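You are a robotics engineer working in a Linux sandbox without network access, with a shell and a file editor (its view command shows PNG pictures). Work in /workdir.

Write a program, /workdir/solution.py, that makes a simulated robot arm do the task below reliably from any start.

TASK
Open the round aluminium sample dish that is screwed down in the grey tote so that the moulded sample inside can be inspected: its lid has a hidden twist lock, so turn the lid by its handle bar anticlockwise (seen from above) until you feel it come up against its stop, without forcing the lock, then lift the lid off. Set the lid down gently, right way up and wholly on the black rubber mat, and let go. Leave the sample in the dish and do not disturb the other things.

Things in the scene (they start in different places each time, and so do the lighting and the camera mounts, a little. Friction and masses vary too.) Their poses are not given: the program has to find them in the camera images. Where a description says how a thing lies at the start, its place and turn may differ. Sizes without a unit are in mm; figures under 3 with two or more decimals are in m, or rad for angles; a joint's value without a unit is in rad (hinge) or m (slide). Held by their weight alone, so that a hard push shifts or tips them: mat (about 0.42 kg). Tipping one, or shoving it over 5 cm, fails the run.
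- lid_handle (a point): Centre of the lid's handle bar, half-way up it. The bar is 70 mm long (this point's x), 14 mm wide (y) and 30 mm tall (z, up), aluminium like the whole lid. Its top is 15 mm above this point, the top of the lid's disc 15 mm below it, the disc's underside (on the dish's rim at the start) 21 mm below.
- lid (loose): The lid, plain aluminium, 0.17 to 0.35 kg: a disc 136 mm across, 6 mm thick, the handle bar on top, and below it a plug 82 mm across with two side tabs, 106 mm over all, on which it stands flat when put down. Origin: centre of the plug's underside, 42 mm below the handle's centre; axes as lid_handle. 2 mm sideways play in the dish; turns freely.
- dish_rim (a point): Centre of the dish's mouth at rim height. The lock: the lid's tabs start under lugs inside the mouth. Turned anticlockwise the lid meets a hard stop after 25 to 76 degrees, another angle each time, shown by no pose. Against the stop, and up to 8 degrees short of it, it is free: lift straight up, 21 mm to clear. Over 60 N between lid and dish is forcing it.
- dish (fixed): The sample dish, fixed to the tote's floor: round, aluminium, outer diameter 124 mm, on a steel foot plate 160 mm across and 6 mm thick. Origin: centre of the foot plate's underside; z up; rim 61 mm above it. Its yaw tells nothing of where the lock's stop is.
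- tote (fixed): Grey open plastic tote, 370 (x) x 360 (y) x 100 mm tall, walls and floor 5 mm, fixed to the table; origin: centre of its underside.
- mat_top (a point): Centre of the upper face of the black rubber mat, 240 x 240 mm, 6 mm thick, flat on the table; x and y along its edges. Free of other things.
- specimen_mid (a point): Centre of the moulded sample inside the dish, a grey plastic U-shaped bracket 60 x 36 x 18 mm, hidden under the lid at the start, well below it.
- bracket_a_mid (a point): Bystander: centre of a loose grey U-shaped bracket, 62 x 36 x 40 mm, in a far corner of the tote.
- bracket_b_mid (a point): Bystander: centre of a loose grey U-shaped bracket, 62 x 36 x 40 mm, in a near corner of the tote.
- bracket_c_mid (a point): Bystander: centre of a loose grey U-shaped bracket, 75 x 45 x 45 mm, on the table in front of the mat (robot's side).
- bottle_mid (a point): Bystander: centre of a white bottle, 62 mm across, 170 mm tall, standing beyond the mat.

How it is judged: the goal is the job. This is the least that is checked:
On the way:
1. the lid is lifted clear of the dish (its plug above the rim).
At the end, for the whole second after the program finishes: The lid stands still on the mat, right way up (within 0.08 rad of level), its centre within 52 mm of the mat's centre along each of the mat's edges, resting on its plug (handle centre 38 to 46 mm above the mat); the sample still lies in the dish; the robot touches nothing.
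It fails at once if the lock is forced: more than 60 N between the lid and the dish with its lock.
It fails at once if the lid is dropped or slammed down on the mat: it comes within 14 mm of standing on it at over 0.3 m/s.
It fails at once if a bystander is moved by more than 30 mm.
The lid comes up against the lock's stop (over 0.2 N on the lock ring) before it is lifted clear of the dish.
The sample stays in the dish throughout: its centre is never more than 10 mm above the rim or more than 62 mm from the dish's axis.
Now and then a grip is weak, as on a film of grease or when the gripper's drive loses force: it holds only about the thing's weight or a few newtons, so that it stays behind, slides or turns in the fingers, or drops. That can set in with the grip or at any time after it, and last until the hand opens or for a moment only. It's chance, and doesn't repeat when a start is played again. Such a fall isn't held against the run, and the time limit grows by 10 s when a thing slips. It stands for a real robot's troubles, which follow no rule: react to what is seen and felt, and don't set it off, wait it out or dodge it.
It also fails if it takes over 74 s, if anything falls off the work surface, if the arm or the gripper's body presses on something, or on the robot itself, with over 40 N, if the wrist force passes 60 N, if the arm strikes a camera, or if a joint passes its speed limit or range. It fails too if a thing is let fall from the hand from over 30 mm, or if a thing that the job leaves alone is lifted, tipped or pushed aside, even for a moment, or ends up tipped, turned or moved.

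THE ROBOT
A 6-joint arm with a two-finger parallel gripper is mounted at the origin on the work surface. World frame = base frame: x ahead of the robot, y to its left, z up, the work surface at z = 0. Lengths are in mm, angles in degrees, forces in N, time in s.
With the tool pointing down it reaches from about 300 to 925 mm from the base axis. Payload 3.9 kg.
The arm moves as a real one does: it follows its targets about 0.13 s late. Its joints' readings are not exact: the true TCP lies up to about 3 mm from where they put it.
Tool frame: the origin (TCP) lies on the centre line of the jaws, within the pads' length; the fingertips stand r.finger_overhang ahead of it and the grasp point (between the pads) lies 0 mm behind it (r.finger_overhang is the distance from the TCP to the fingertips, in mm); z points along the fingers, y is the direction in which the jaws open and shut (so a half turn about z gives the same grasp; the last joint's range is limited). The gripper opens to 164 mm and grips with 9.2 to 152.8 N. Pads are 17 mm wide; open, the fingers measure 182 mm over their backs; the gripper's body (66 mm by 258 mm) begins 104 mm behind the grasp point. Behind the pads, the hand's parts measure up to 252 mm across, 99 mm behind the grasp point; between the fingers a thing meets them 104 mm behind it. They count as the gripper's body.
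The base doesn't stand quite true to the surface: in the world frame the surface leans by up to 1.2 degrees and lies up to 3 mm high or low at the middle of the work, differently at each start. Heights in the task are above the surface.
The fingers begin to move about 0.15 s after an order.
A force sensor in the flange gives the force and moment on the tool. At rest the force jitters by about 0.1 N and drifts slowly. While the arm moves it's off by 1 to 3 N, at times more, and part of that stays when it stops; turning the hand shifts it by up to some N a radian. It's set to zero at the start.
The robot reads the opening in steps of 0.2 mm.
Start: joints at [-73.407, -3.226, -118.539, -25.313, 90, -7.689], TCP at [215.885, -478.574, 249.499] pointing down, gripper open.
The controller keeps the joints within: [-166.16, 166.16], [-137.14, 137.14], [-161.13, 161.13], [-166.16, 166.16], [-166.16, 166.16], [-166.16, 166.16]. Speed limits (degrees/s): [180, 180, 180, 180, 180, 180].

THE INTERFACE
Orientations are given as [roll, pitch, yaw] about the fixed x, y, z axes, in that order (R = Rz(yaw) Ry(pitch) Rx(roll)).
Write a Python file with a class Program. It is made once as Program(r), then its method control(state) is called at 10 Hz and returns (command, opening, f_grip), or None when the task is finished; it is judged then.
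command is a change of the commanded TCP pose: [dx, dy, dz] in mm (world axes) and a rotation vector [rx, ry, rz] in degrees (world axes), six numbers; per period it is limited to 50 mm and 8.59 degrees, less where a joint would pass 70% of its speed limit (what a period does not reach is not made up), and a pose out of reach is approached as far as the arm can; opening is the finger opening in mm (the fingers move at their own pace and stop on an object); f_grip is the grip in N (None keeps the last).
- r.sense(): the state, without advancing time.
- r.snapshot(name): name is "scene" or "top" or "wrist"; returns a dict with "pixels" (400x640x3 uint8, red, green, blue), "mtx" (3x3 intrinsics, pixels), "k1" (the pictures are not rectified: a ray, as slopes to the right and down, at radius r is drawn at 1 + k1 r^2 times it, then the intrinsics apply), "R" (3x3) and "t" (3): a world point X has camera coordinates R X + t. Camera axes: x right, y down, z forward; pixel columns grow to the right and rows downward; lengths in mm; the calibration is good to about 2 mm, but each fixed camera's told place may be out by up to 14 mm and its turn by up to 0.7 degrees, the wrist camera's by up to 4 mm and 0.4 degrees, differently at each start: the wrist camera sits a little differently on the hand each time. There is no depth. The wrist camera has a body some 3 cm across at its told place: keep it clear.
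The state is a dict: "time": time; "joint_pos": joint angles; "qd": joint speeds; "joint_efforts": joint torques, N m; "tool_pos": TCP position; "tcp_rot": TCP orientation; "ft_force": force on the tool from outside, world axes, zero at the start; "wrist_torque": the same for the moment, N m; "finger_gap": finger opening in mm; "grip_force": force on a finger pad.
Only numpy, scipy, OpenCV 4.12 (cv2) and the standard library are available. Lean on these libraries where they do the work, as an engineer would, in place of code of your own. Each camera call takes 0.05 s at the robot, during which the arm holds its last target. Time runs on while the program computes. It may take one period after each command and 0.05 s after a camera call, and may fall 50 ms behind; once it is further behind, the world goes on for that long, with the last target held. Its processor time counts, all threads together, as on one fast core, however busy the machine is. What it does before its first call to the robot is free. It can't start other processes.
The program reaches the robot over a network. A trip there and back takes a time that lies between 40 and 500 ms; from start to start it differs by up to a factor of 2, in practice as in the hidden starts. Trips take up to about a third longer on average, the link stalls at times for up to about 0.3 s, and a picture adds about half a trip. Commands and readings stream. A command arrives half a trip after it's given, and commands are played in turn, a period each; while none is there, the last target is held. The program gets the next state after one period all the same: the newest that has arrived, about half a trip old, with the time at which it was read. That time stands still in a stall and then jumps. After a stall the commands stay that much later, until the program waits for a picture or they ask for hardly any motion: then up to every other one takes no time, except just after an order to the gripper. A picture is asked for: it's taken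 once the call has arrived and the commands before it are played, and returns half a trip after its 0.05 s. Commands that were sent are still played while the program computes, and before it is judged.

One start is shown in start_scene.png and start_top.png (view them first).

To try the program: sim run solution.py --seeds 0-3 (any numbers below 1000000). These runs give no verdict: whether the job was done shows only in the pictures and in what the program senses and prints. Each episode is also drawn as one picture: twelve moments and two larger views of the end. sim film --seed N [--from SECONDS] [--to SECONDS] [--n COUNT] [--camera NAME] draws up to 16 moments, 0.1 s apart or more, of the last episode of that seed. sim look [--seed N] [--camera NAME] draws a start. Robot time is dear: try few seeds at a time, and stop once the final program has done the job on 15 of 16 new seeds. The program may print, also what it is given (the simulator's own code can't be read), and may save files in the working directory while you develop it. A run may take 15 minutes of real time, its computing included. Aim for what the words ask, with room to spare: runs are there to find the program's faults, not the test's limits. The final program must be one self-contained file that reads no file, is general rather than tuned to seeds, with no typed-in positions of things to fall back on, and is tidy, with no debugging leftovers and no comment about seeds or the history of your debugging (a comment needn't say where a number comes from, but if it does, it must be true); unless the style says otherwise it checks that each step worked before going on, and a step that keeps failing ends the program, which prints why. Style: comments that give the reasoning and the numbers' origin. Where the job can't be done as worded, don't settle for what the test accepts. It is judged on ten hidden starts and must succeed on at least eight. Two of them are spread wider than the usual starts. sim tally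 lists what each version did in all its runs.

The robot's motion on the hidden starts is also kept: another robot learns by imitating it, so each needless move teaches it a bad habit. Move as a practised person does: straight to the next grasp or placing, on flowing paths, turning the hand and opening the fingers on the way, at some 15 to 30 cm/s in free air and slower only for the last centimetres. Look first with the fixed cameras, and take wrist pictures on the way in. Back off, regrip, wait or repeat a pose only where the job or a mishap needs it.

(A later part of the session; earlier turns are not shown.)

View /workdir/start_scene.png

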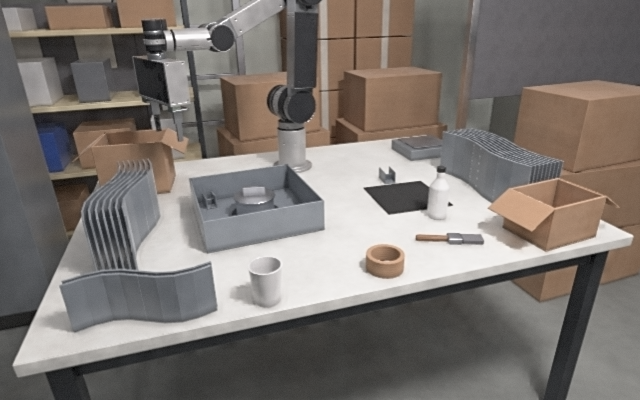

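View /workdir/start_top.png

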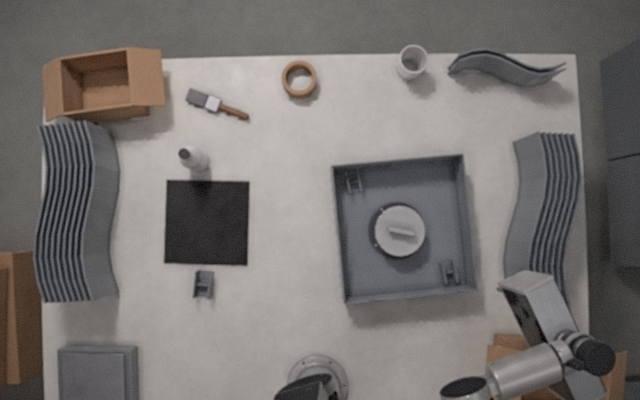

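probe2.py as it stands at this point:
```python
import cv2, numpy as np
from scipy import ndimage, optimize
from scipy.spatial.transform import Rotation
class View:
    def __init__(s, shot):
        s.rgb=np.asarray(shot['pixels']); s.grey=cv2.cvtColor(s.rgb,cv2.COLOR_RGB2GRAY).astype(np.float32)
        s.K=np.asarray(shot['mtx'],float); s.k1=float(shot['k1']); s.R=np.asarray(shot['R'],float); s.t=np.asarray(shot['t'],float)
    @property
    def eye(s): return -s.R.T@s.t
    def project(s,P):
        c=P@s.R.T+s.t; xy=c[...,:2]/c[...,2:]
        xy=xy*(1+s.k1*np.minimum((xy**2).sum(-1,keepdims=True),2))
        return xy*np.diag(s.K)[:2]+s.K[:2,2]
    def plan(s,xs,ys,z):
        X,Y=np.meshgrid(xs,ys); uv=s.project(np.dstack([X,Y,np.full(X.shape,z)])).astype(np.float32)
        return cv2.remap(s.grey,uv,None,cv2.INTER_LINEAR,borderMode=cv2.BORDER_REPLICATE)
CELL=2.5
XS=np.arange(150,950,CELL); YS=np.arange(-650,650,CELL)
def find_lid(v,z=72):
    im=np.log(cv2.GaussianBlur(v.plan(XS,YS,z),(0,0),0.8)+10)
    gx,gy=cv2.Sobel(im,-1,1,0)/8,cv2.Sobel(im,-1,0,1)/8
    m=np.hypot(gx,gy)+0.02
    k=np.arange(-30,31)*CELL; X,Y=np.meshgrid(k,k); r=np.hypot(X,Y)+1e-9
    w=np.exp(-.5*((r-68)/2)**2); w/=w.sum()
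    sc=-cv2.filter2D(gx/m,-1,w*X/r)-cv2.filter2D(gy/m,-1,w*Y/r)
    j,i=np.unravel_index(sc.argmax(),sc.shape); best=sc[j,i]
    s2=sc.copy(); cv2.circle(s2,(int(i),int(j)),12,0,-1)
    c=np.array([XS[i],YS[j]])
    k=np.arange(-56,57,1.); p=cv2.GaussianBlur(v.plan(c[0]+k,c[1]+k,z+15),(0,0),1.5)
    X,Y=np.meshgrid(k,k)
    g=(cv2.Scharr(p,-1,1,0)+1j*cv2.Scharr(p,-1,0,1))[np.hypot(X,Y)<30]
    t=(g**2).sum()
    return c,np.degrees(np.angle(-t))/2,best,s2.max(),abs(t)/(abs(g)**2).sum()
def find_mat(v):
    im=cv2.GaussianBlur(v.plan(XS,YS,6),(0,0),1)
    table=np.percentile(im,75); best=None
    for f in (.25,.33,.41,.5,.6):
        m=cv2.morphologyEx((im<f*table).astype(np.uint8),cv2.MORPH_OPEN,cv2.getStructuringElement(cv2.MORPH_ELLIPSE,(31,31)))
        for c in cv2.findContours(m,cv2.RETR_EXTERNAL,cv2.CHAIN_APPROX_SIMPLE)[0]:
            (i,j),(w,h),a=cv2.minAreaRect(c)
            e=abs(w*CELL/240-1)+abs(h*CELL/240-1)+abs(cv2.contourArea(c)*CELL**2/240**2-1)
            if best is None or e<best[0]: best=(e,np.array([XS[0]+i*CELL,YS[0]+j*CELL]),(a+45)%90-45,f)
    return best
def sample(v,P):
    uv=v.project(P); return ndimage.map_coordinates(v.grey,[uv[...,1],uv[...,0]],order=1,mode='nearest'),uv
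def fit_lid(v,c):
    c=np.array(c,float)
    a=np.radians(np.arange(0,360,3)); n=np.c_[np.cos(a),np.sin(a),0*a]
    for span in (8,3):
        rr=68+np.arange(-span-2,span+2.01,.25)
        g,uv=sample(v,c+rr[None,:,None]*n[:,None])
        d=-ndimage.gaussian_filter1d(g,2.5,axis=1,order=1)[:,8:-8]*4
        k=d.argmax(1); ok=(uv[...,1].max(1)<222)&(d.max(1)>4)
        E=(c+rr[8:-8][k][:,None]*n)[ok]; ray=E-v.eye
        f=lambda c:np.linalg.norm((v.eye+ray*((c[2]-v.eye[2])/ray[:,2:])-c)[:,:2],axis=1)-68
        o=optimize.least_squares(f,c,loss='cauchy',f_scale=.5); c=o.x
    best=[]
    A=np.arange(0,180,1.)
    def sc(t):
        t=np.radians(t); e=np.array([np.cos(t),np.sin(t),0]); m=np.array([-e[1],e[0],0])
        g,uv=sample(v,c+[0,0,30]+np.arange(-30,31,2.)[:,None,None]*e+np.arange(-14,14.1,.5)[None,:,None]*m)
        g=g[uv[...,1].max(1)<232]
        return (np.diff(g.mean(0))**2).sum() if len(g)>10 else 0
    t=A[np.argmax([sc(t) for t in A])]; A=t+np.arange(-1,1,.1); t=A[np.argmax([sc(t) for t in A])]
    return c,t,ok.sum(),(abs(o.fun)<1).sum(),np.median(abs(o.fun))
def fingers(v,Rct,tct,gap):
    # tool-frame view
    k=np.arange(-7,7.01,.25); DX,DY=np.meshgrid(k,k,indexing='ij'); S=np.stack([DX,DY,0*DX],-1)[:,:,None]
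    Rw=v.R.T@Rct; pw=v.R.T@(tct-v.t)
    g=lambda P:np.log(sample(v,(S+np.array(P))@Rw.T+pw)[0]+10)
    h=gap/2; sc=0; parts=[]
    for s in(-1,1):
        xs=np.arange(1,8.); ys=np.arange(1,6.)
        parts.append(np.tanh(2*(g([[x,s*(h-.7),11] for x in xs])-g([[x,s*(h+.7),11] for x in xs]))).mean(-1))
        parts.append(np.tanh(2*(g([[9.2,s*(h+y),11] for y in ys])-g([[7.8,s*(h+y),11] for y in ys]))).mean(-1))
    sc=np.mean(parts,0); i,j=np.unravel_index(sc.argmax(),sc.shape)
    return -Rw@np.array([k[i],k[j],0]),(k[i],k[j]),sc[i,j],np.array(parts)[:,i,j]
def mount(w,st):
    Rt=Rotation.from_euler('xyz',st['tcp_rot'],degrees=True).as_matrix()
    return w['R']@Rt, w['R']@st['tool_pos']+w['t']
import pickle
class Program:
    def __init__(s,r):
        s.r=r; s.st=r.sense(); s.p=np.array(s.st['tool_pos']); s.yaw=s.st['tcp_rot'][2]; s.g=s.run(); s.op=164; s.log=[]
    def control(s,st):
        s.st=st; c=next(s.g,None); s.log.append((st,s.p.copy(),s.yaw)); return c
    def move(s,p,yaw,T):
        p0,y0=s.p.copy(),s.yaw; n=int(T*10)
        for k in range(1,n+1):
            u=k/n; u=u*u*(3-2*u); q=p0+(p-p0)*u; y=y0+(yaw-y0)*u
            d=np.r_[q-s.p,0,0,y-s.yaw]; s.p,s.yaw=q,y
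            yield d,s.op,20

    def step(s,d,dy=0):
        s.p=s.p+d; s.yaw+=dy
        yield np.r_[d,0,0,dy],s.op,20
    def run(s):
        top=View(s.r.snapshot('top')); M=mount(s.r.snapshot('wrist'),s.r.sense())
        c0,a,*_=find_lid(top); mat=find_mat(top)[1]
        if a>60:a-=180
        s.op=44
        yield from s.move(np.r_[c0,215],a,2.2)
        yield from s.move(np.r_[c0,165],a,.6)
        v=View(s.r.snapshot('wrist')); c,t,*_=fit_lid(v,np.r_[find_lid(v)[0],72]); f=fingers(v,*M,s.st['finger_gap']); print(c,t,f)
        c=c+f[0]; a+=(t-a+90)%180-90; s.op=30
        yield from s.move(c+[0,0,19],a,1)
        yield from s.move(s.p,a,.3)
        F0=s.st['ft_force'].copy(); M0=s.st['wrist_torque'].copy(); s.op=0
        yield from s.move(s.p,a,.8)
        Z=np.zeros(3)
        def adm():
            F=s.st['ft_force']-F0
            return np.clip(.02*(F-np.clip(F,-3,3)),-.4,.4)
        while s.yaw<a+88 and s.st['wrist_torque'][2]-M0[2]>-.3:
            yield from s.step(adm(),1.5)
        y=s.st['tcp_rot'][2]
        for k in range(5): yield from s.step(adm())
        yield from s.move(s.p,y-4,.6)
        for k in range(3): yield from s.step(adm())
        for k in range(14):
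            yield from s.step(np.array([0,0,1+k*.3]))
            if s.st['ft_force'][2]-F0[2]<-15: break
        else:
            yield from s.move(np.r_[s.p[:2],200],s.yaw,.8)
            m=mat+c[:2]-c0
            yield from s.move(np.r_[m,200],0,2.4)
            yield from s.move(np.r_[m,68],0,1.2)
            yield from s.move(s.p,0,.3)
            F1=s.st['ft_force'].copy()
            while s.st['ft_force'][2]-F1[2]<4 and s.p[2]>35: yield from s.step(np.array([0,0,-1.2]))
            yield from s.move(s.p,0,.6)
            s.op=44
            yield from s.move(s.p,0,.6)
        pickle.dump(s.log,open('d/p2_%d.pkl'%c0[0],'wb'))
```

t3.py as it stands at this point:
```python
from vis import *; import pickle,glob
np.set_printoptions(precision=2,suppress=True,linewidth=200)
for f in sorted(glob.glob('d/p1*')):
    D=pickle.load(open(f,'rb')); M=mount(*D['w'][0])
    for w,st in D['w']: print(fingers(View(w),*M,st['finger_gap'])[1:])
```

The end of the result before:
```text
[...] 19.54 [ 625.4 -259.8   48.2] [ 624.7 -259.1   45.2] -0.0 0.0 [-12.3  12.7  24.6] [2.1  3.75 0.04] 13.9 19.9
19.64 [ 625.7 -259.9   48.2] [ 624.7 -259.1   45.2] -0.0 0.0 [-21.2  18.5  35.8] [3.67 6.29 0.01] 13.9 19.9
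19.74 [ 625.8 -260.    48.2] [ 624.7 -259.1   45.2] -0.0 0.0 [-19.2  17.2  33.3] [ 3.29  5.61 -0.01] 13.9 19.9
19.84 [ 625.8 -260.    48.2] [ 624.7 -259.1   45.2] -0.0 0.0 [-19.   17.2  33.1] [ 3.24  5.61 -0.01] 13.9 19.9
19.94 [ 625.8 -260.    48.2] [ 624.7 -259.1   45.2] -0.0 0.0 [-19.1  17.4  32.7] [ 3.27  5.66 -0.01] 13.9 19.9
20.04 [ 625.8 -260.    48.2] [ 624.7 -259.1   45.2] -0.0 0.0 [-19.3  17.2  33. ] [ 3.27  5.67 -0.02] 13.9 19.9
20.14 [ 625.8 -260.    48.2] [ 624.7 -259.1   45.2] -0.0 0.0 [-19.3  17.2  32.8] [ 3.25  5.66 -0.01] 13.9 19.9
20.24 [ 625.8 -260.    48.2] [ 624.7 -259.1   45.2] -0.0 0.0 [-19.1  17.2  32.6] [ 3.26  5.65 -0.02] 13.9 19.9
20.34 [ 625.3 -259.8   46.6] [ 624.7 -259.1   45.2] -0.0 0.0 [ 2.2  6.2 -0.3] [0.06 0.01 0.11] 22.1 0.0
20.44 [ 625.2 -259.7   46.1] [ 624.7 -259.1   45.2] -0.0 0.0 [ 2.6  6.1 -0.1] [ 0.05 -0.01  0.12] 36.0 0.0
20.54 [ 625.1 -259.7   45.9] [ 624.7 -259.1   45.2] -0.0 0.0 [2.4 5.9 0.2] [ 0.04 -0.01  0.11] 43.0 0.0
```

```bash
cd /workdir; python3 - <<'E'
s=open('probe2.py').read()
s=s[:s.index('    def run(s)')]+'''
    def run(s):
        np.set_printoptions(precision=2,suppress=True,linewidth=200)
        top=View(s.r.snapshot('top')); M=mount(s.r.snapshot('wrist'),s.r.sense())
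        c0,a,*_=find_lid(top); s.op=44
        yield from s.move(np.r_[c0,215],-110,2)
        v=View(s.r.snapshot('wrist')); c,t,*_=fit_lid(v,np.r_[find_lid(v)[0],72]); out=[]
        for a in (-110,-20,70):
            e=np.array([np.cos(np.radians(a)),np.sin(np.radians(a))])
            yield from s.move(np.r_[c[:2]-10*e,165],a,.7 if a==-110 else 1.7)
            yield from s.move(s.p,a,.2)
            v=View(s.r.snapshot('wrist')); q=fit_lid(v,c)[0]; f=fingers(v,*M,s.st['finger_gap']); out.append((e,q,f))
        true=(out[0][1]+out[2][1])/2
        for e,q,f in out:
            d=(q-true)[:2]; print(q,'true shift',np.array([d@e,d@[e[1],-e[0]]]),'fingers',np.array(f[1]),f[2])
'''
open('probe3.py','w').write(s)
E
sim run probe3.py --seeds 4-5
```

View /workdir/pics/film_5_1.png

```text
seed 4: ran (9.13 s, 0.05 s of it while the program computed)
  peaks (forces smoothed over 0.04 s; joint_speed as a share of its limit): {'wrist_N': 1.69, 'joint_speed': 0.44}
  printed:
    [ 639.75 -100.67   69.7 ] true shift [0.04 1.29] fingers [-0.25  1.5 ] 0.44882765
    [ 640.98 -102.44   69.29] true shift [0.46 1.28] fingers [0.   1.75] 0.60192716
    [ 642.21 -101.49   71.04] true shift [0.04 1.29] fingers [0.   1.75] 0.6079787
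seed 5: ran (9.11 s, 0.05 s of it while the program computed)
  peaks (forces smoothed over 0.04 s; joint_speed as a share of its limit): {'wrist_N': 2.52, 'joint_speed': 0.64}
  printed:
    [321.51 283.81  25.07] true shift [-0.77  0.65] fingers [2.   2.75] 0.75658035
    [313.51 272.93 113.31] true shift [-4.44 12.19] fingers [2.   3.25] 0.4484867
    [322.21 281.91  97.2 ] true shift [-0.77  0.65] fingers [1.25 2.75] 0.49106443
seed 4 drawn, picture: /workdir/pics/film_7_4.png
seed 5 drawn, picture: /workdir/pics/film_7_5.png
2 run
```

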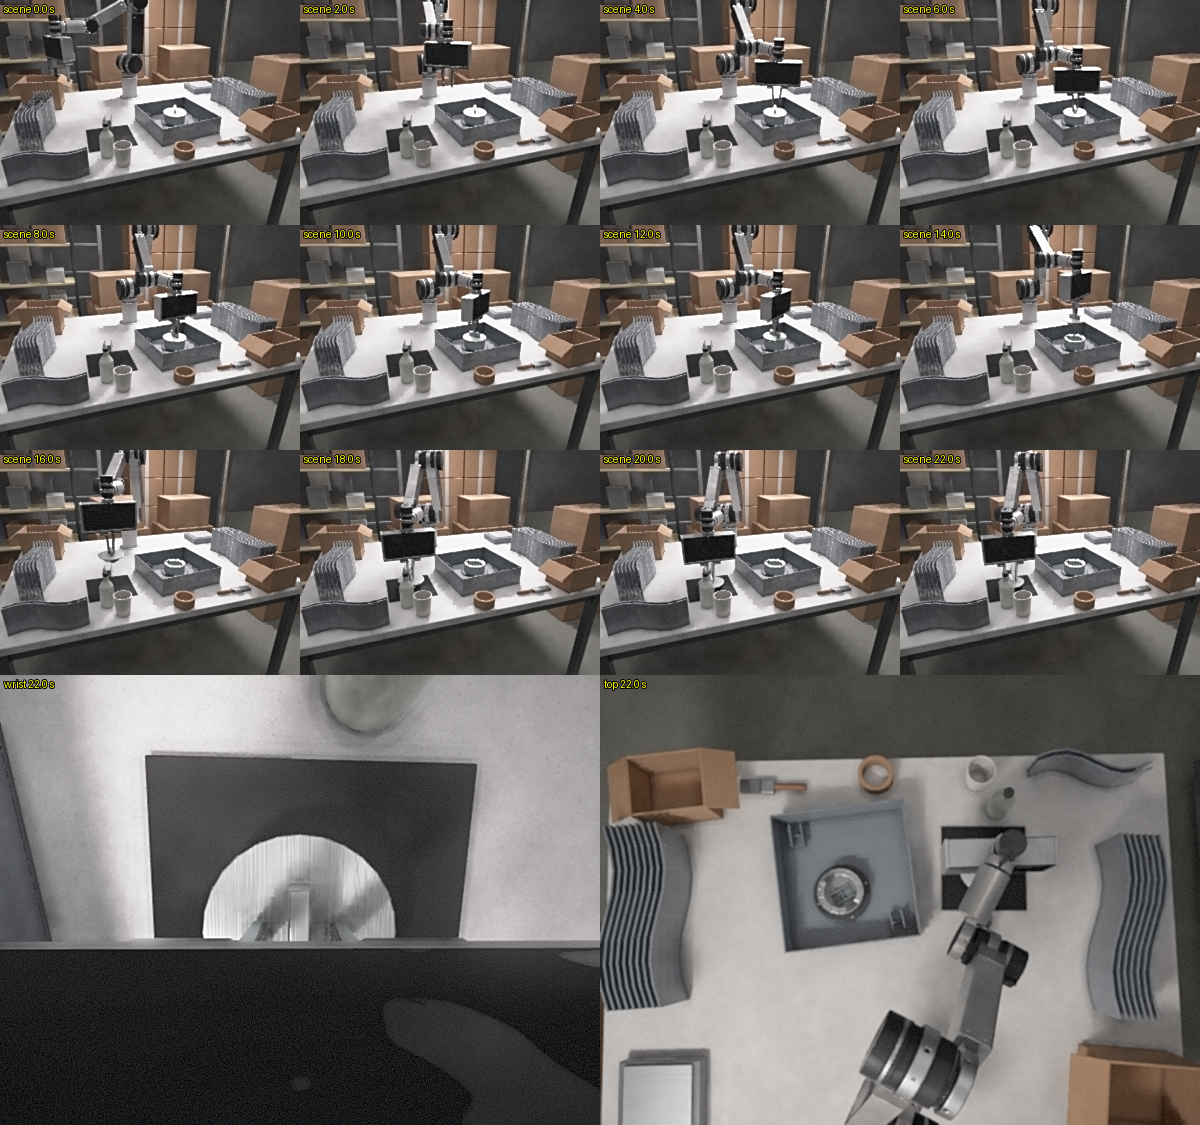

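```bash
cd /workdir; cat > solution.py <<'E'
"""Unlock the sample dish's twist lid, lift it off and stand it on the mat.

The top camera finds lid and mat; one wrist picture on the way in to each
refines them. The arm is stiff and answers some 0.3 s late, so every contact is
made with a light grip: the jaws give way long before a force limit is near.
Units: mm, degrees, N, N m, s.
"""
from dataclasses import dataclass

import cv2
import numpy as np
from scipy import ndimage, optimize
from scipy.spatial.transform import Rotation

PERIOD = 0.1
UP = np.array([0.0, 0.0, 1.0])

# Sizes from the task. A lid's place is the centre of its disc's upper face.
DISC_RADIUS = 68.0
DISC_OVER_PLUG = 27.0     # 42 from plug to handle centre, less 15
DISC_ON_DISH = 72.0       # tote floor 5 + rim 61 + disc 6
BAR_WIDTH = 14.0
BAR_HEIGHT = 30.0
MAT_HALF = 120.0
MAT_TOP = 6.0
PAD_WIDTH = 17.0

GRASP_HEIGHT = 18.0       # TCP over the disc: the fingertips clear it by 7
OPEN = 44.0               # 15 beside the bar, yet the tips show against the disc
BODY_ROW = 222            # the hand hides the wrist picture from row 227 to 246 on

# Pad friction is about 1, so a grip passes on about twice its own force.
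TURN_GRIP = 16.0          # pried open at about 0.4 N m: 8 N on the lock's tabs
CARRY_GRIP = 40.0         # over ten times the heaviest lid's weight
PLACE_GRIP = 10.0         # lets the lid swivel flat on the mat
ATTEMPTS = 4              # as many as fit in the time limit


class Failure(Exception):
    """The job cannot go on."""


class Mishap(Exception):
    """A step went wrong in a way that a fresh look and grip may cure."""


def wrap(angle, period):
    """The equivalent angle nearest to zero."""
    return (angle + period / 2) % period - period / 2


def heading(angle):
    """Level unit vector(s) at the given yaw."""
    a = np.radians(angle)
    return np.stack([np.cos(a), np.sin(a), np.zeros_like(a)], axis=-1)


def leaning(tilt):
    """Rotation for a tilt, given as a level rotation vector (x, y)."""
    return Rotation.from_rotvec([tilt[0], tilt[1], 0.0], degrees=True)


# ---------------------------------------------------------------- seeing

@dataclass
class Lid:
    centre: np.ndarray
    tilt: np.ndarray
    yaw: float = 0.0


class View:
    """One picture with its calibration."""

    def __init__(self, robot, name):
        shot = robot.snapshot(name)
        grey = cv2.cvtColor(np.asarray(shot["pixels"]), cv2.COLOR_RGB2GRAY)
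        # In log brightness an edge's strength does not depend on the lighting.
        self.image = np.log(grey.astype(np.float32) + 10)
        self.K, self.R, self.t = (np.asarray(shot[k], float) for k in ("mtx", "R", "t"))
        self.k1 = shot["k1"]
        self.last_row = BODY_ROW if name == "wrist" else grey.shape[0] - 1

    @property
    def eye(self):
        return -self.R.T @ self.t

    def project(self, points):
        cam = points @ self.R.T + self.t
        slopes = cam[..., :2] / np.maximum(cam[..., 2:], 1.0)
        # The cap keeps far-out rays from folding back into the picture.
        r2 = np.minimum((slopes ** 2).sum(-1, keepdims=True), 2.0)
        return slopes * (1 + self.k1 * r2) * np.diag(self.K)[:2] + self.K[:2, 2]

    def sample(self, points):
        """Brightness at a 2-D array of world points, and which are in sight."""
        uv = self.project(points).astype(np.float32)
        seen = ((uv >= 0) & (uv <= [self.image.shape[1] - 1, self.last_row])).all(-1)
        return cv2.remap(self.image, uv, None, cv2.INTER_LINEAR,
                         borderMode=cv2.BORDER_REPLICATE), seen

    def edges(self, points, normals, reach, sign):
        """Slide outline points along their normals to the strongest edge.

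        sign: +1 for brighter outside, -1 for darker, 0 for either.
        Points out of sight are left out.
        """
        offsets = np.arange(-reach - 2, reach + 2.01, 0.25)
        values, seen = self.sample(points[:, None] + offsets[:, None] * normals[:, None])
        # Plain brightness here: its logarithm would pull edges to the dark side.
        slope = ndimage.gaussian_filter1d(np.exp(values), 2.5, axis=1, order=1)[:, 8:-8]
        best = (sign * slope if sign else np.abs(slope)).argmax(1) + 8
        in_sight = seen[np.arange(len(best)), best] & seen[:, len(offsets) // 2]
        return (points + offsets[best, None] * normals)[in_sight]

    def onto_plane(self, points, origin, normal=UP):
        """Where the lines of sight through the points meet a plane."""
        rays = points - self.eye
        return self.eye + rays * ((origin - self.eye) @ normal / (rays @ normal))[:, None]


def grid(half_x, half_y, cell):
    """Level grid of points about the origin; rows run along y, columns along x."""
    x, y = np.meshgrid(np.arange(-half_x, half_x + cell / 2, cell),
                       np.arange(-half_y, half_y + cell / 2, cell))
    return np.dstack([x, y, np.zeros_like(x)])


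def find_disc(view, around, half_x, half_y):
    """Best level, bright disc of the lid's size near a point, and its score (0..1)."""
    cell = 2.5            # about one pixel of the top camera
    points = around + grid(half_x, half_y, cell)
    plan, seen = view.sample(points)
    gy, gx = np.gradient(cv2.GaussianBlur(plan, (0, 0), 0.8))
    # Edges count by direction, not strength; 0.02 keeps noise from counting.
    weight = seen / (np.hypot(gx, gy) + 0.02)
    x, y, _ = grid(75, 75, cell).transpose(2, 0, 1)
    ring = np.exp(-0.5 * ((np.hypot(x, y) - DISC_RADIUS) / 2) ** 2)
    ring /= -ring.sum() * DISC_RADIUS
    score = cv2.filter2D(gx * weight, -1, ring * x) + cv2.filter2D(gy * weight, -1, ring * y)
    return points.reshape(-1, 3)[score.argmax()], score.max()


def fit_disc(view, lid, sign=-1):
    """Fit the disc's outline; its known size gives the height.

    Returns the lid and the share of the whole outline found within 1 mm.
    """
    centre, lean = lid.centre, leaning(lid.tilt)
    spokes, normal = lean.apply(heading(np.arange(0.0, 360, 3))), lean.apply(UP)
    for reach in (8, 3):
        rim = view.edges(centre + DISC_RADIUS * spokes, spokes, reach, sign)
        if len(rim) < 20:
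            return lid, 0.0
        fit = optimize.least_squares(
            lambda c: np.linalg.norm(view.onto_plane(rim, c, normal) - c, axis=1) - DISC_RADIUS,
            centre, loss="cauchy", f_scale=0.5, max_nfev=30)
        centre = fit.x
    return Lid(centre, lid.tilt, lid.yaw), (np.abs(fit.fun) < 1).sum() / len(spokes)


def bar_yaw(view, lid):
    """Direction of the handle bar (a half turn gives the same)."""
    lean = leaning(lid.tilt).as_matrix()
    # Roughly: the prevailing direction of the edges in the middle of the disc.
    patch = grid(36, 36, 1.0)
    plan, seen = view.sample(lid.centre + (patch + BAR_HEIGHT / 2 * UP) @ lean.T)
    gy, gx = np.gradient(cv2.GaussianBlur(plan, (0, 0), 1.5))
    inner = seen & (np.linalg.norm(patch, axis=-1) < 28)
    rough = np.degrees(np.angle(-((gx + 1j * gy)[inner] ** 2).sum())) / 2

    # Finely: averaged along the true direction, the bar's edges stay sharpest.
    strip = grid(30, 13, 0.5)[:, ::4] + BAR_HEIGHT * UP

    def sharpness(yaw):
        frame = lean @ Rotation.from_euler("z", yaw, degrees=True).as_matrix()
        values, in_sight = view.sample(lid.centre + strip @ frame.T)
        values = values[:, in_sight.all(0)]
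        return (np.diff(values.mean(1)) ** 2).sum() if values.size else 0.0

    return max(rough + np.arange(-10, 10.1, 0.5), key=sharpness)


def find_mat(view, around, half_x, half_y):
    """Centre and yaw of the dark patch most like a square of the mat's size."""
    cell = 2.5
    points = around + grid(half_x, half_y, cell)
    plan = cv2.GaussianBlur(view.sample(points)[0], (0, 0), 1)
    table = np.percentile(plan, 75)
    # A 78 mm brush rubs out brackets and thin shadows that touch the mat.
    brush = cv2.getStructuringElement(cv2.MORPH_ELLIPSE, (31, 31))
    side = 2 * MAT_HALF / cell
    best, least = None, 0.45      # summed relative error of both sides and the area
    for darkness in (0.35, 0.45, 0.55, 0.65):
        dark = (plan < table + np.log(darkness)).astype(np.uint8)
        dark = cv2.morphologyEx(dark, cv2.MORPH_OPEN, brush)
        for outline in cv2.findContours(dark, cv2.RETR_LIST, cv2.CHAIN_APPROX_SIMPLE)[0]:
            (i, j), (w, h), angle = cv2.minAreaRect(outline)
            error = np.abs(np.array([w, h, cv2.contourArea(outline) / side]) / side - 1).sum()
            if error < least:
                best, least = (points[0, 0] + [i * cell, j * cell, 0], wrap(angle, 90)), error
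    if best is None:
        raise Failure("the top camera does not show the mat")
    return best


def fit_mat(view, centre, yaw):
    """Centre of the mat's upper face from its outline, or None if that is unclear."""
    guess = np.r_[centre, yaw]
    along = np.tile(np.arange(-110.0, 111, 5), 4)[:, None]
    sides = np.repeat([0.0, 90, 180, 270], len(along) // 4)

    def outside(p):
        """How far each edge point lies outside each of the four sides."""
        return ((view.onto_plane(rim, p[:3]) - p[:3])
                @ heading(p[3] + np.unique(sides)).T - MAT_HALF)

    for reach in (20, 6, 3):
        out = heading(guess[3] + sides)
        rim = view.edges(guess[:3] + MAT_HALF * out + along * np.cross(UP, out), out, reach, +1)
        if len(rim) < 20:
            return None
        guess = optimize.least_squares(lambda p: outside(p).max(1), guess, loss="cauchy",
                                       f_scale=reach / 6, max_nfev=30).x
    # The size, and so the height, needs three sides.
    on_side = (np.abs(outside(guess)) < 1).sum(0)
    clear = (on_side >= 6).sum() >= 3 and np.linalg.norm(guess[:3] - centre) < 40
    return guess[:3] if clear else None


def mount_error(view, mount, gap, overhang):
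    """Correction to the wrist camera's t, from where the fingertips appear.

    mount takes tool to camera coordinates, as told. The tips' inner front
    corners show dark against the lid. Returns None if they do not stand out.
    """
    turn, shift = mount
    trials = grid(7, 7, 0.25).reshape(-1, 1, 3)      # 4 mm and 0.4 degrees, and some spare

    def brightness(spots):
        tool = trials + [(x, y, overhang) for x, y in spots]
        return view.sample((tool @ turn.T + shift - view.t) @ view.R)[0]

    def outline(out):
        """Spots on both corners, moved off the finger (out > 0) or onto it."""
        return ([(x, s * (gap / 2 - out)) for s in (-1, 1) for x in range(2, 8)]
                + [(PAD_WIDTH / 2 + out, s * (gap / 2 + y)) for s in (-1, 1) for y in range(1, 6)])

    score = np.tanh(2 * (brightness(outline(0.7)) - brightness(outline(-0.7)))).mean(1)
    # Clear corners score 0.4 to 0.6.
    return turn @ trials[score.argmax(), 0] if score.max() > 0.28 else None


# ---------------------------------------------------------------- paths
# A pose is [x, y, z, tilt about x, tilt about y, yaw] of the downward hand.

def attitude(pose):
    return leaning(pose[3:5]) * Rotation.from_euler("xyz", [180, 0, pose[5]], degrees=True)


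def flowing_path(start, points, angles, speed, entry=0.0, leave=0.0, turn_after=0.0):
    """Poses, one a period, along straight lines joined by rounded corners.

    entry and leave are the speeds at the ends. The hand turns to `angles` on
    the way, once it has gone `turn_after` mm.
    """
    accel, rounding, turn_rate = 600.0, 55.0, 75.0
    corners = np.vstack([start[:3], *points])
    line = [corners[:1]]
    u = np.linspace(0, 1, 15)[:, None]
    for before, at, after in zip(corners, corners[1:], corners[2:]):
        a, b = (at + leg * min(share, rounding / (np.linalg.norm(leg) + 1e-6))
                for leg, share in ((line[-1][-1] - at, 0.9), (after - at, 0.7)))
        line.append((1 - u) ** 2 * a + 2 * u * (1 - u) * at + u ** 2 * b)
    line = np.vstack(line + [corners[-1:]])
    gone = np.r_[0, np.cumsum(np.linalg.norm(np.diff(line, axis=0), axis=1) + 1e-6)]

    s = np.linspace(0, gone[-1], 200)
    part = np.clip((s - turn_after) / max(s[-1] - turn_after, 1e-6), 0, 1)
    poses = np.column_stack(
        [np.interp(s, gone, axis) for axis in line.T]
        + [start[3:] + np.outer(part ** 2 * (3 - 2 * part), angles - start[3:])])
    v = np.minimum(speed, np.sqrt(np.minimum(entry ** 2 + 2 * accel * s,
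                                             leave ** 2 + 2 * accel * (s[-1] - s))))
    turning = np.linalg.norm(np.diff(poses[:, 3:], axis=0), axis=1) / turn_rate
    t = np.r_[0, np.cumsum(np.maximum(2 * np.diff(s) / (v[1:] + v[:-1]), turning))]
    ticks = np.linspace(0, t[-1], int(np.ceil(t[-1] / PERIOD)) + 1)[1:]
    return np.column_stack([np.interp(ticks, t, column) for column in poses.T])


def neutral_yaw(point):
    """Hand yaw over a point with the last joint at zero.

    By the start pose, the TCP lies 70 mm to the left of the arm's plane.
    """
    return np.degrees(np.arctan2(point[1], point[0]) - np.arcsin(70 / np.hypot(*point[:2])))


# ---------------------------------------------------------------- the job

class Program:
    def __init__(self, r):
        self.robot = r
        self.state = r.sense()
        self.stalled = False
        yaw = self.state["tcp_rot"][2]
        self.sent = Rotation.from_euler("xyz", self.state["tcp_rot"], degrees=True)
        self.pose = np.r_[self.state["tool_pos"], 0.0, 0.0, yaw]       # as commanded
        self.opening, self.grip = OPEN, TURN_GRIP
        self.mount = None                  # wrist camera on the hand, as told
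        self.mount_fix = np.zeros(3)
        self.lid = None                    # where the lid was last seen
        self.seat = None                   # its place on the dish
        self.mat, self.mat_yaw = None, 0.0
        self.lost_at = None                # where it left the fingers, if it did
        self.tare()
        self.steps = self.job()

    def control(self, state):
        self.stalled = state["time"] <= self.state["time"]
        self.state = state
        try:
            return next(self.steps), self.opening, self.grip
        except StopIteration:
            print("Done: the lid stands on the mat.")
        except Failure as why:
            print(f"Stopped: {why}.")
        return None

    def job(self):
        self.survey()
        yield from self.fly_in()
        for _ in range(ATTEMPTS):
            try:
                yield from self.sight_lid()
                yield from self.take_hold()
                if self.lid_is_seated():
                    yield from self.turn_to_stop()
                yield from self.lift()
                yield from self.carry()
                yield from self.set_down()
                yield from self.let_go()
                self.check_placed()
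                return
            except Mishap as what:
                print(f"{self.state['time']:.1f} s: {what}.")
                yield from self.let_go()
        raise Failure(f"the lid is not on the mat after {ATTEMPTS} attempts")

    # ------------------------------------------------------------ senses

    def tare(self):
        """The force sensor drifts with every move, so zero it before each contact."""
        self.force_zero = np.array(self.state["ft_force"])
        self.twist_zero = self.state["wrist_torque"][2]

    @property
    def force(self):
        return self.state["ft_force"] - self.force_zero

    def wrist_view(self):
        view = View(self.robot, "wrist")
        view.t = view.t + self.mount_fix
        return view

    def check_clear(self):
        # Drift and the lid's weight come to about 10 N at most.
        if np.linalg.norm(self.force) > 20:
            raise Mishap("the hand met something on its way")

    def check_held(self):
        if self.state["finger_gap"] < BAR_WIDTH - 4:
            self.lost_at = np.array(self.state["tool_pos"])
            raise Mishap("the lid slipped out of the fingers")

    def lid_is_seated(self):
        off = self.lid.centre - self.seat
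        return np.hypot(*off[:2]) < 8 and abs(off[2]) < 5

    # ------------------------------------------------------------ moves

    def step(self, change):
        """The command that changes the pose by this much."""
        self.pose = self.pose + change
        before, self.sent = self.sent, attitude(self.pose)
        return np.r_[change[:3], (self.sent * before.inv()).as_rotvec(degrees=True)]

    def hold(self):
        return self.step(np.zeros(6))

    def wait_for(self, condition, seconds):
        for _ in range(round(seconds / PERIOD)):
            if condition():
                return True
            yield self.hold()
        return condition()

    def travel(self, points, angles=None, speed=280.0, checks=(), **shape):
        angles = self.pose[3:] if angles is None else np.asarray(angles)
        for pose in flowing_path(self.pose, points, angles, speed, **shape):
            yield self.step(pose - self.pose)
            for check in checks:
                check()

    def look_point(self, yaw):
        """Over the lid and a little back, so that the hand hides less of it."""
        return self.lid.centre + 100 * UP - 15 * heading(yaw)

    # ------------------------------------------------------------ steps

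    def survey(self):
        """Find lid and mat anywhere in the arm's reach, to within about 30 mm."""
        wrist = View(self.robot, "wrist")
        self.mount = (wrist.R @ self.sent.as_matrix(), wrist.R @ self.pose[:3] + wrist.t)
        top = View(self.robot, "top")
        ahead = np.array([550.0, 0.0, 0.0])
        centre, score = find_disc(top, ahead + DISC_ON_DISH * UP, 420, 650)
        if score < 0.55:      # the lid scores over 0.8, anything else under 0.5
            raise Failure("the top camera does not show the lid")
        self.lid = Lid(centre, np.zeros(2))
        self.lid.yaw = bar_yaw(top, self.lid)
        self.mat, self.mat_yaw = find_mat(top, ahead + MAT_TOP * UP, 420, 650)

    def fly_in(self):
        # Of the two grasps, take the one that keeps the last joint within 130
        # degrees all through the turn, and so the camera away from the forearm.
        middle = neutral_yaw(self.lid.centre) - 40
        yaw = middle + wrap(self.lid.yaw - middle, 180)
        goal = self.look_point(yaw)
        # Stay well above the bottle (170) until over the tote.
        back = self.pose[:2] - goal[:2]
        over_tote = np.r_[goal[:2] + 90 * back / np.linalg.norm(back), 230]
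        yield from self.travel([over_tote, goal], [0, 0, yaw])

    def sight_lid(self):
        """Measure the lid from just above it, with the fingertips as reference."""
        for _ in range(3):
            view = View(self.robot, "wrist")
            fix = mount_error(view, self.mount, self.state["finger_gap"],
                              self.robot.finger_overhang)
            if fix is not None and self.seat is None:
                self.mount_fix = fix
            view.t = view.t + self.mount_fix
            centre, _ = find_disc(view, self.lid.centre, 110, 110)
            lid, share = fit_disc(view, Lid(centre, np.zeros(2)))
            if share > 0.4:
                lid.yaw = bar_yaw(view, lid)
                if self.seat is None:
                    self.seat = lid.centre
                    # The top camera errs by much the same at the mat.
                    self.mat[:2] += (lid.centre - self.lid.centre)[:2]
                self.lid = lid
                return
            yield from self.travel([self.pose[:3] + 25 * UP - 20 * heading(self.pose[5])])
        raise Failure("the wrist camera does not show the lid")

    def take_hold(self):
        lid = self.lid
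        normal = leaning(lid.tilt).apply(UP)
        grasp = lid.centre + GRASP_HEIGHT * normal
        yaw = self.pose[5] + wrap(lid.yaw - self.pose[5], 180)
        self.tare()
        self.opening, self.grip = OPEN, TURN_GRIP
        yield from self.travel([grasp + 40 * normal, grasp], [*lid.tilt, yaw], 150,
                               checks=[self.check_clear])
        # The fingers take 0.35 s to reach the bar; the arm has settled by then.
        self.opening = 0.0
        for _ in range(20):
            gap = self.state["finger_gap"]
            if gap > BAR_WIDTH + 12:
                self.tare()
            yield self.hold()
            if gap < BAR_WIDTH + 1.5:
                break
        if abs(self.state["finger_gap"] - BAR_WIDTH) > 3:
            raise Mishap("the fingers did not close on the bar")

    def give_way(self, turned):
        """A small shift that eases the force between lid and dish.

        The arm's stiffness is about 12 N/mm, so 0.02 mm/N a period stays stable
        with three periods' delay. The dead band covers the sensor's drift,
        sideways about 0.09 N for each degree turned.
        """
        band = 3.0 + 0.09 * turned * np.array([1, 1, 0])
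        return np.clip(0.02 * (self.force - np.clip(self.force, -band, band)), -0.4, 0.4)

    def turn_to_stop(self):
        """Turn anticlockwise until the stop is felt, then ease off it."""
        start = free = self.pose[5]
        closed = self.state["finger_gap"]
        # On first taking hold, the stop is at least 25 degrees away.
        brisk = 18.0 if self.lid.centre is self.seat else 0.0
        while True:
            self.check_held()
            yaw = self.pose[5] + wrap(self.state["tcp_rot"][2] - self.pose[5], 360)
            turned = self.pose[5] - start
            closed = min(closed, self.state["finger_gap"])
            # Friction takes under 0.1 N m. A weak grip cannot build up torque,
            # but the stopped bar still pries it open (two steps of the reading).
            if (self.twist_zero - self.state["wrist_torque"][2] > 0.24
                    or self.state["finger_gap"] > closed + 0.35):
                break
            if yaw - start > 90:
                raise Mishap("no stop was felt in a quarter turn")
            free = yaw
            if self.stalled or self.pose[5] - yaw > 12:      # never turn on blindly
                yield self.hold()
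            else:
                rate = 32.0 if turned < brisk else 20.0
                yield self.step(np.r_[self.give_way(turned), 0, 0, rate * PERIOD])
        # The hand is about 2 degrees past the stop when it is felt; aim for the
        # middle of the 8 degrees before the stop, in which the lid is free.
        back = (free + yaw) / 2 - 2.0 - 3.5 - self.pose[5]
        for share in (0.35, 0.35, 0.2, 0.1):
            yield self.step(np.r_[self.give_way(turned), 0, 0, share * back])

    def lift(self):
        """Draw the plug (21 mm) out, slowly at first in case a lug still holds it."""
        for speed in np.arange(6.0, 55, 6):       # 27 mm in all
            yield from self.wait_for(lambda: not self.stalled, 1.0)
            yield self.step(np.r_[speed * PERIOD * UP, 0, 0, 0])
            self.check_held()
            if self.force[2] < -15:               # the lid weighs 3.5 N at most
                yield self.step(np.r_[0, 0, self.state["tool_pos"][2] - self.pose[2], 0, 0, 0])
                raise Mishap("the lid is still caught")

    def carry(self):
        """Over the tote's wall to 40 mm above the mat."""
        here = self.pose[:3]
        hang = GRASP_HEIGHT + DISC_OVER_PLUG
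        # The wall is 100 high; 35 spare covers the table's lean and a sagging lid.
        height = max(self.seat[2] - DISC_ON_DISH + 135 + hang, here[2] + 20)
        points = [np.r_[here[:2], height]]
        # The bottle stands beyond the mat, so come in from the mat's side.
        beyond, side = heading(self.mat_yaw), heading(self.mat_yaw + 90)
        x, y = (here - self.mat) @ beyond, (here - self.mat) @ side
        if abs(y) > 220 and x > 0.25 * abs(y):
            points.append(np.r_[(self.mat + 40 * beyond + 170 * np.sign(y) * side)[:2], height])
        points += [np.r_[self.mat[:2], height], self.mat + (40 + hang) * UP]
        # Likewise turn, as little as will do, until the hand's long body lies
        # within 25 degrees of the mat's far edge: it ends below the bottle's top.
        options = [np.clip(self.pose[5], along - 25, along + 25)
                   for along in self.mat_yaw + np.array([-180, 0, 180])]
        yaw = min((a for a in options if abs(a - neutral_yaw(self.mat)) < 130),
                  key=lambda a: abs(a - self.pose[5]))
        self.tare()
        self.grip = CARRY_GRIP
        yield from self.travel(points, [0, 0, yaw], 250, entry=55, turn_after=20,
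                               checks=[self.check_held, self.check_clear])

    def set_down(self):
        """Measure the gap under the lid, close most of it, and feel for the rest."""
        view = self.wrist_view()
        mat = fit_mat(view, self.mat, self.mat_yaw)
        # Unmeasured, the mat's height is unsure by the table's lean.
        margin = 14.0 if mat is None else 4.0
        if mat is not None:
            self.mat = mat
        # The lid may have slid in the fingers: see where it hangs.
        tcp = view.R.T @ (self.mount[1] + self.mount_fix - view.t)
        held = -GRASP_HEIGHT * UP
        centre, _ = find_disc(view, tcp + held, 100, 100)
        lid, share = fit_disc(view, Lid(centre, np.zeros(2)))
        if share > 0.3:
            held = lid.centre - tcp
        else:
            margin += 15.0
        rest = self.mat + DISC_OVER_PLUG * UP - held
        self.lid = Lid(self.mat + DISC_OVER_PLUG * UP, np.zeros(2), self.pose[5])

        creep = 8.0           # overshoots by about 2 mm before the touch is known
        yield from self.travel([rest + margin * UP], speed=80, leave=creep,
                               checks=[self.check_held, self.check_clear])
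        self.tare()
        self.grip = PLACE_GRIP
        while self.force[2] < 6:      # the mat bears the lid and a little more
            self.check_held()
            if self.pose[2] < rest[2] - margin - 10:
                raise Failure("the mat was not felt where it was seen")
            yield self.hold() if self.stalled else self.step(np.r_[-creep * PERIOD * UP, 0, 0, 0])
        # Take back the travel that is still under way.
        self.opening = OPEN
        yield self.step(np.r_[0, 0, self.state["tool_pos"][2] - 1 - self.pose[2], 0, 0, 0])

    def let_go(self):
        self.opening = OPEN
        if not (yield from self.wait_for(lambda: self.state["finger_gap"] > BAR_WIDTH + 6, 2.0)):
            raise Failure("the fingers do not open")
        yield from self.travel([self.pose[:3] + 70 * UP], speed=200)

    def check_placed(self):
        view = self.wrist_view()
        centre, _ = find_disc(view, self.lid.centre, 120, 120)
        lid, share = fit_disc(view, Lid(centre, np.zeros(2)))
        off = lid.centre - self.mat - DISC_OVER_PLUG * UP
        if share < 0.3 or np.hypot(*off[:2]) > 45 or abs(off[2]) > 12:
            raise Mishap("the lid is not seen standing on the mat")
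E
cat > mk.py <<'E'
# builds dev.py = solution + logging (+ optional injected mishap)
import sys
extra=open(sys.argv[1]).read() if len(sys.argv)>1 else ''
open('dev.py','w').write(open('solution.py').read()+'''
import pickle
np.set_printoptions(precision=2,suppress=True,linewidth=200)
def spy(n):
    f=globals()[n]
    def g(*a,**k):
        r=f(*a,**k); print(' ',n,r); return r
    globals()[n]=g
for n in ('fit_mat','mount_error'): spy(n)
class Rob:
    def __init__(s,r): s.r=r; s.finger_overhang=r.finger_overhang; s.shots=[]
    def sense(s): return s.r.sense()
    def snapshot(s,n):
        x=s.r.snapshot(n); s.shots.append((n,x,s.r.sense())); return x
Base=Program
class Program(Base):
    def __init__(s,r):
        s.log=[]; s.ph=None; s.name=None; Base.__init__(s,Rob(r))
    def inject(s,c): return c
    def control(s,st):
        c=Base.control(s,st); g=s.steps.gi_yieldfrom; ph=g.__name__ if g else None
        if s.name is None: s.name='d/r_%d_%d.pkl'%tuple(s.lid.centre[:2]); print(s.name)
        if ph!=s.ph: print('%.1f'%st['time'],ph,s.pose, *([s.lid] if ph=='take_hold' else [])); s.ph=ph; s.n=0
        s.n+=1
        s.log.append((ph,st,s.pose.copy(),s.force.copy(),s.twist_zero-st['wrist_torque'][2]))
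        if c is None: pickle.dump(dict(log=s.log,shots=s.robot.shots,fix=s.mount_fix,mount=s.mount,seat=s.seat,mat=s.mat),open(s.name,'wb'))
        return c and s.inject(c)
'''+extra)
E
cat > show.py <<'E'
import pickle,sys,numpy as np
np.set_printoptions(precision=2,suppress=True,linewidth=200)
L=pickle.load(open(sys.argv[1],'rb'))['log']
for ph,st,p,F,M in L:
    if float(sys.argv[2])<=st['time']<=float(sys.argv[3]): print('%.2f'%st['time'],ph,st['tool_pos'].round(1),'z%.1f'%p[2],'%.1f %.1f'%(st['tcp_rot'][2],p[5]),F.round(1),'%.2f'%M,'%.1f %.1f'%(st['finger_gap'],st['grip_force']))
E
python3 mk.py; sim run dev.py --seeds 2-5
```

```text
seed 2: ran (14.72 s, 0.11 s of it while the program computed)
  peaks (forces smoothed over 0.04 s; joint_speed as a share of its limit): {'wrist_N': 16.26, 'joint_speed': 0.2}
  printed:
    d/r_492_-300.pkl
    0.0 fly_in [ 218.19 -476.51  248.78    0.      0.    -65.71]
      mount_error [2.75 4.42 0.85]
    2.1 take_hold [ 478.44 -296.08  169.43    0.      0.    -16.98] Lid(centre=array([ 483.53, -304.13,   66.13]), tilt=array([0., 0.]), yaw=np.float64(-16.83246421813965))
    3.8 turn_to_stop [ 483.53 -304.13   84.13    0.      0.    -13.63]
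    7.0 lift [ 483.53 -304.13   85.08    0.      0.     35.88]
    7.9 carry [ 483.54 -304.09  119.79    0.      0.     35.88]
      fit_mat [607.45 203.71   8.45]
    10.8 set_down [609.87 201.43  88.48   0.     0.    18.66]
    12.3 let_go [608.76 203.49  52.58   0.     0.    18.66]
    Done: the lid stands on the mat.
    13.2 None [608.76 203.49 122.58   0.     0.    18.66]
seed 3: ran (16.55 s, 0.1 s of it while the program computed)
  peaks (forces smoothed over 0.04 s; joint_speed as a share of its limit): {'wrist_N': 20.75, 'joint_speed': 0.28}
  printed:
    d/r_400_265.pkl
    0.0 fly_in [ 216.62 -475.12  249.23    0.      0.    -65.71]
      mount_error [1.5  2.21 0.42]
    3.7 take_hold [386.11 268.41 169.61   0.     0.   -10.76] Lid(centre=array([401.17, 279.33,  68.81]), tilt=array([0., 0.]), yaw=np.float64(-10.978730201721191))
    5.3 turn_to_stop [401.17 279.33  86.81   0.     0.    -7.78]
    8.3 lift [401.17 279.33  87.59   0.     0.    37.87]
    9.2 carry [401.18 279.29 122.25   0.     0.    37.87]
      fit_mat [ 523.95 -296.99    5.32]
    12.4 set_down [ 523.17 -295.74   88.03    0.      0.     20.24]
    14.2 let_go [ 524.5  -297.12   46.5     0.      0.     20.24]
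    Done: the lid stands on the mat.
    15.1 None [ 524.5  -297.12  116.5     0.      0.     20.24]
seed 4: ran (21.31 s, 0.1 s of it while the program computed)
  peaks (forces smoothed over 0.04 s; joint_speed as a share of its limit): {'wrist_N': 18.69, 'joint_speed': 0.24}
  printed:
    d/r_627_-97.pkl
    0.0 fly_in [ 217.94 -476.08  248.89    0.      0.    -65.71]
      mount_error [1.75 0.   0.  ]
    2.9 take_hold [614.61 -93.52 169.72   0.     0.   -16.97] Lid(centre=array([ 641.67, -100.8 ,   69.4 ]), tilt=array([0., 0.]), yaw=np.float64(-16.8184757232666))
    4.8 turn_to_stop [ 641.67 -100.8    87.4     0.      0.    -13.62]
    8.5 lift [ 641.67 -100.8    88.      0.      0.     44.61]
    9.4 carry [ 641.65 -100.78  122.8     0.      0.     44.61]
    9.7 s: the lid slipped out of the fingers.
    9.7 let_go [636.94 -94.67 155.8    0.     0.    44.44]
      mount_error [1.5 0.  0. ]
    10.9 take_hold [637.05 -94.86 222.97   0.     0.    44.44] Lid(centre=array([ 640.68, -101.23,   70.63]), tilt=array([0., 0.]), yaw=np.float64(44.556758880615234))
    12.9 turn_to_stop [ 640.68 -101.23   88.63    0.      0.     46.56]
    13.7 lift [ 640.68 -101.23   89.27    0.      0.     42.02]
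    14.6 carry [ 640.65 -101.19  124.04    0.      0.     42.02]
      fit_mat [485.8  239.92   5.47]
    16.9 set_down [491.87 234.54  88.36   0.     0.    19.81]
    18.8 let_go [485.97 239.5   49.69   0.     0.    19.81]
    Done: the lid stands on the mat.
    19.8 None [485.97 239.5  119.69   0.     0.    19.81]
seed 5: ran (17.67 s, 0.11 s of it while the program computed)
  peaks (forces smoothed over 0.04 s; joint_speed as a share of its limit): {'wrist_N': 23.98, 'joint_speed': 0.27}
  printed:
    d/r_450_315.pkl
    0.0 fly_in [ 216.73 -474.78  248.95    0.      0.    -65.71]
      mount_error [ 2.75 -1.47 -0.28]
    3.9 take_hold [436.52 318.8  169.28   0.     0.   -15.5 ] Lid(centre=array([449.34, 316.07,  75.45]), tilt=array([0., 0.]), yaw=np.float64(-15.73259449005127))
    5.5 turn_to_stop [449.34 316.07  93.45   0.     0.   -12.53]
    9.7 lift [449.34 316.07  94.05   0.     0.    56.98]
    10.6 carry [449.35 316.03 128.98   0.     0.    56.98]
      fit_mat [ 654.6  -226.19    0.06]
    13.7 set_down [ 645.1  -225.17   89.09    0.      0.     18.29]
    15.2 let_go [ 654.94 -226.85   66.34    0.      0.     18.29]
    Done: the lid stands on the mat.
    16.2 None [ 654.94 -226.85  136.34    0.      0.     18.29]
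seed 2 drawn, picture: /workdir/pics/film_11_2.png
seed 3 drawn, picture: /workdir/pics/film_11_3.png
seed 4 drawn, picture: /workdir/pics/film_11_4.png
seed 5 drawn, picture: /workdir/pics/film_11_5.png
4 run
```

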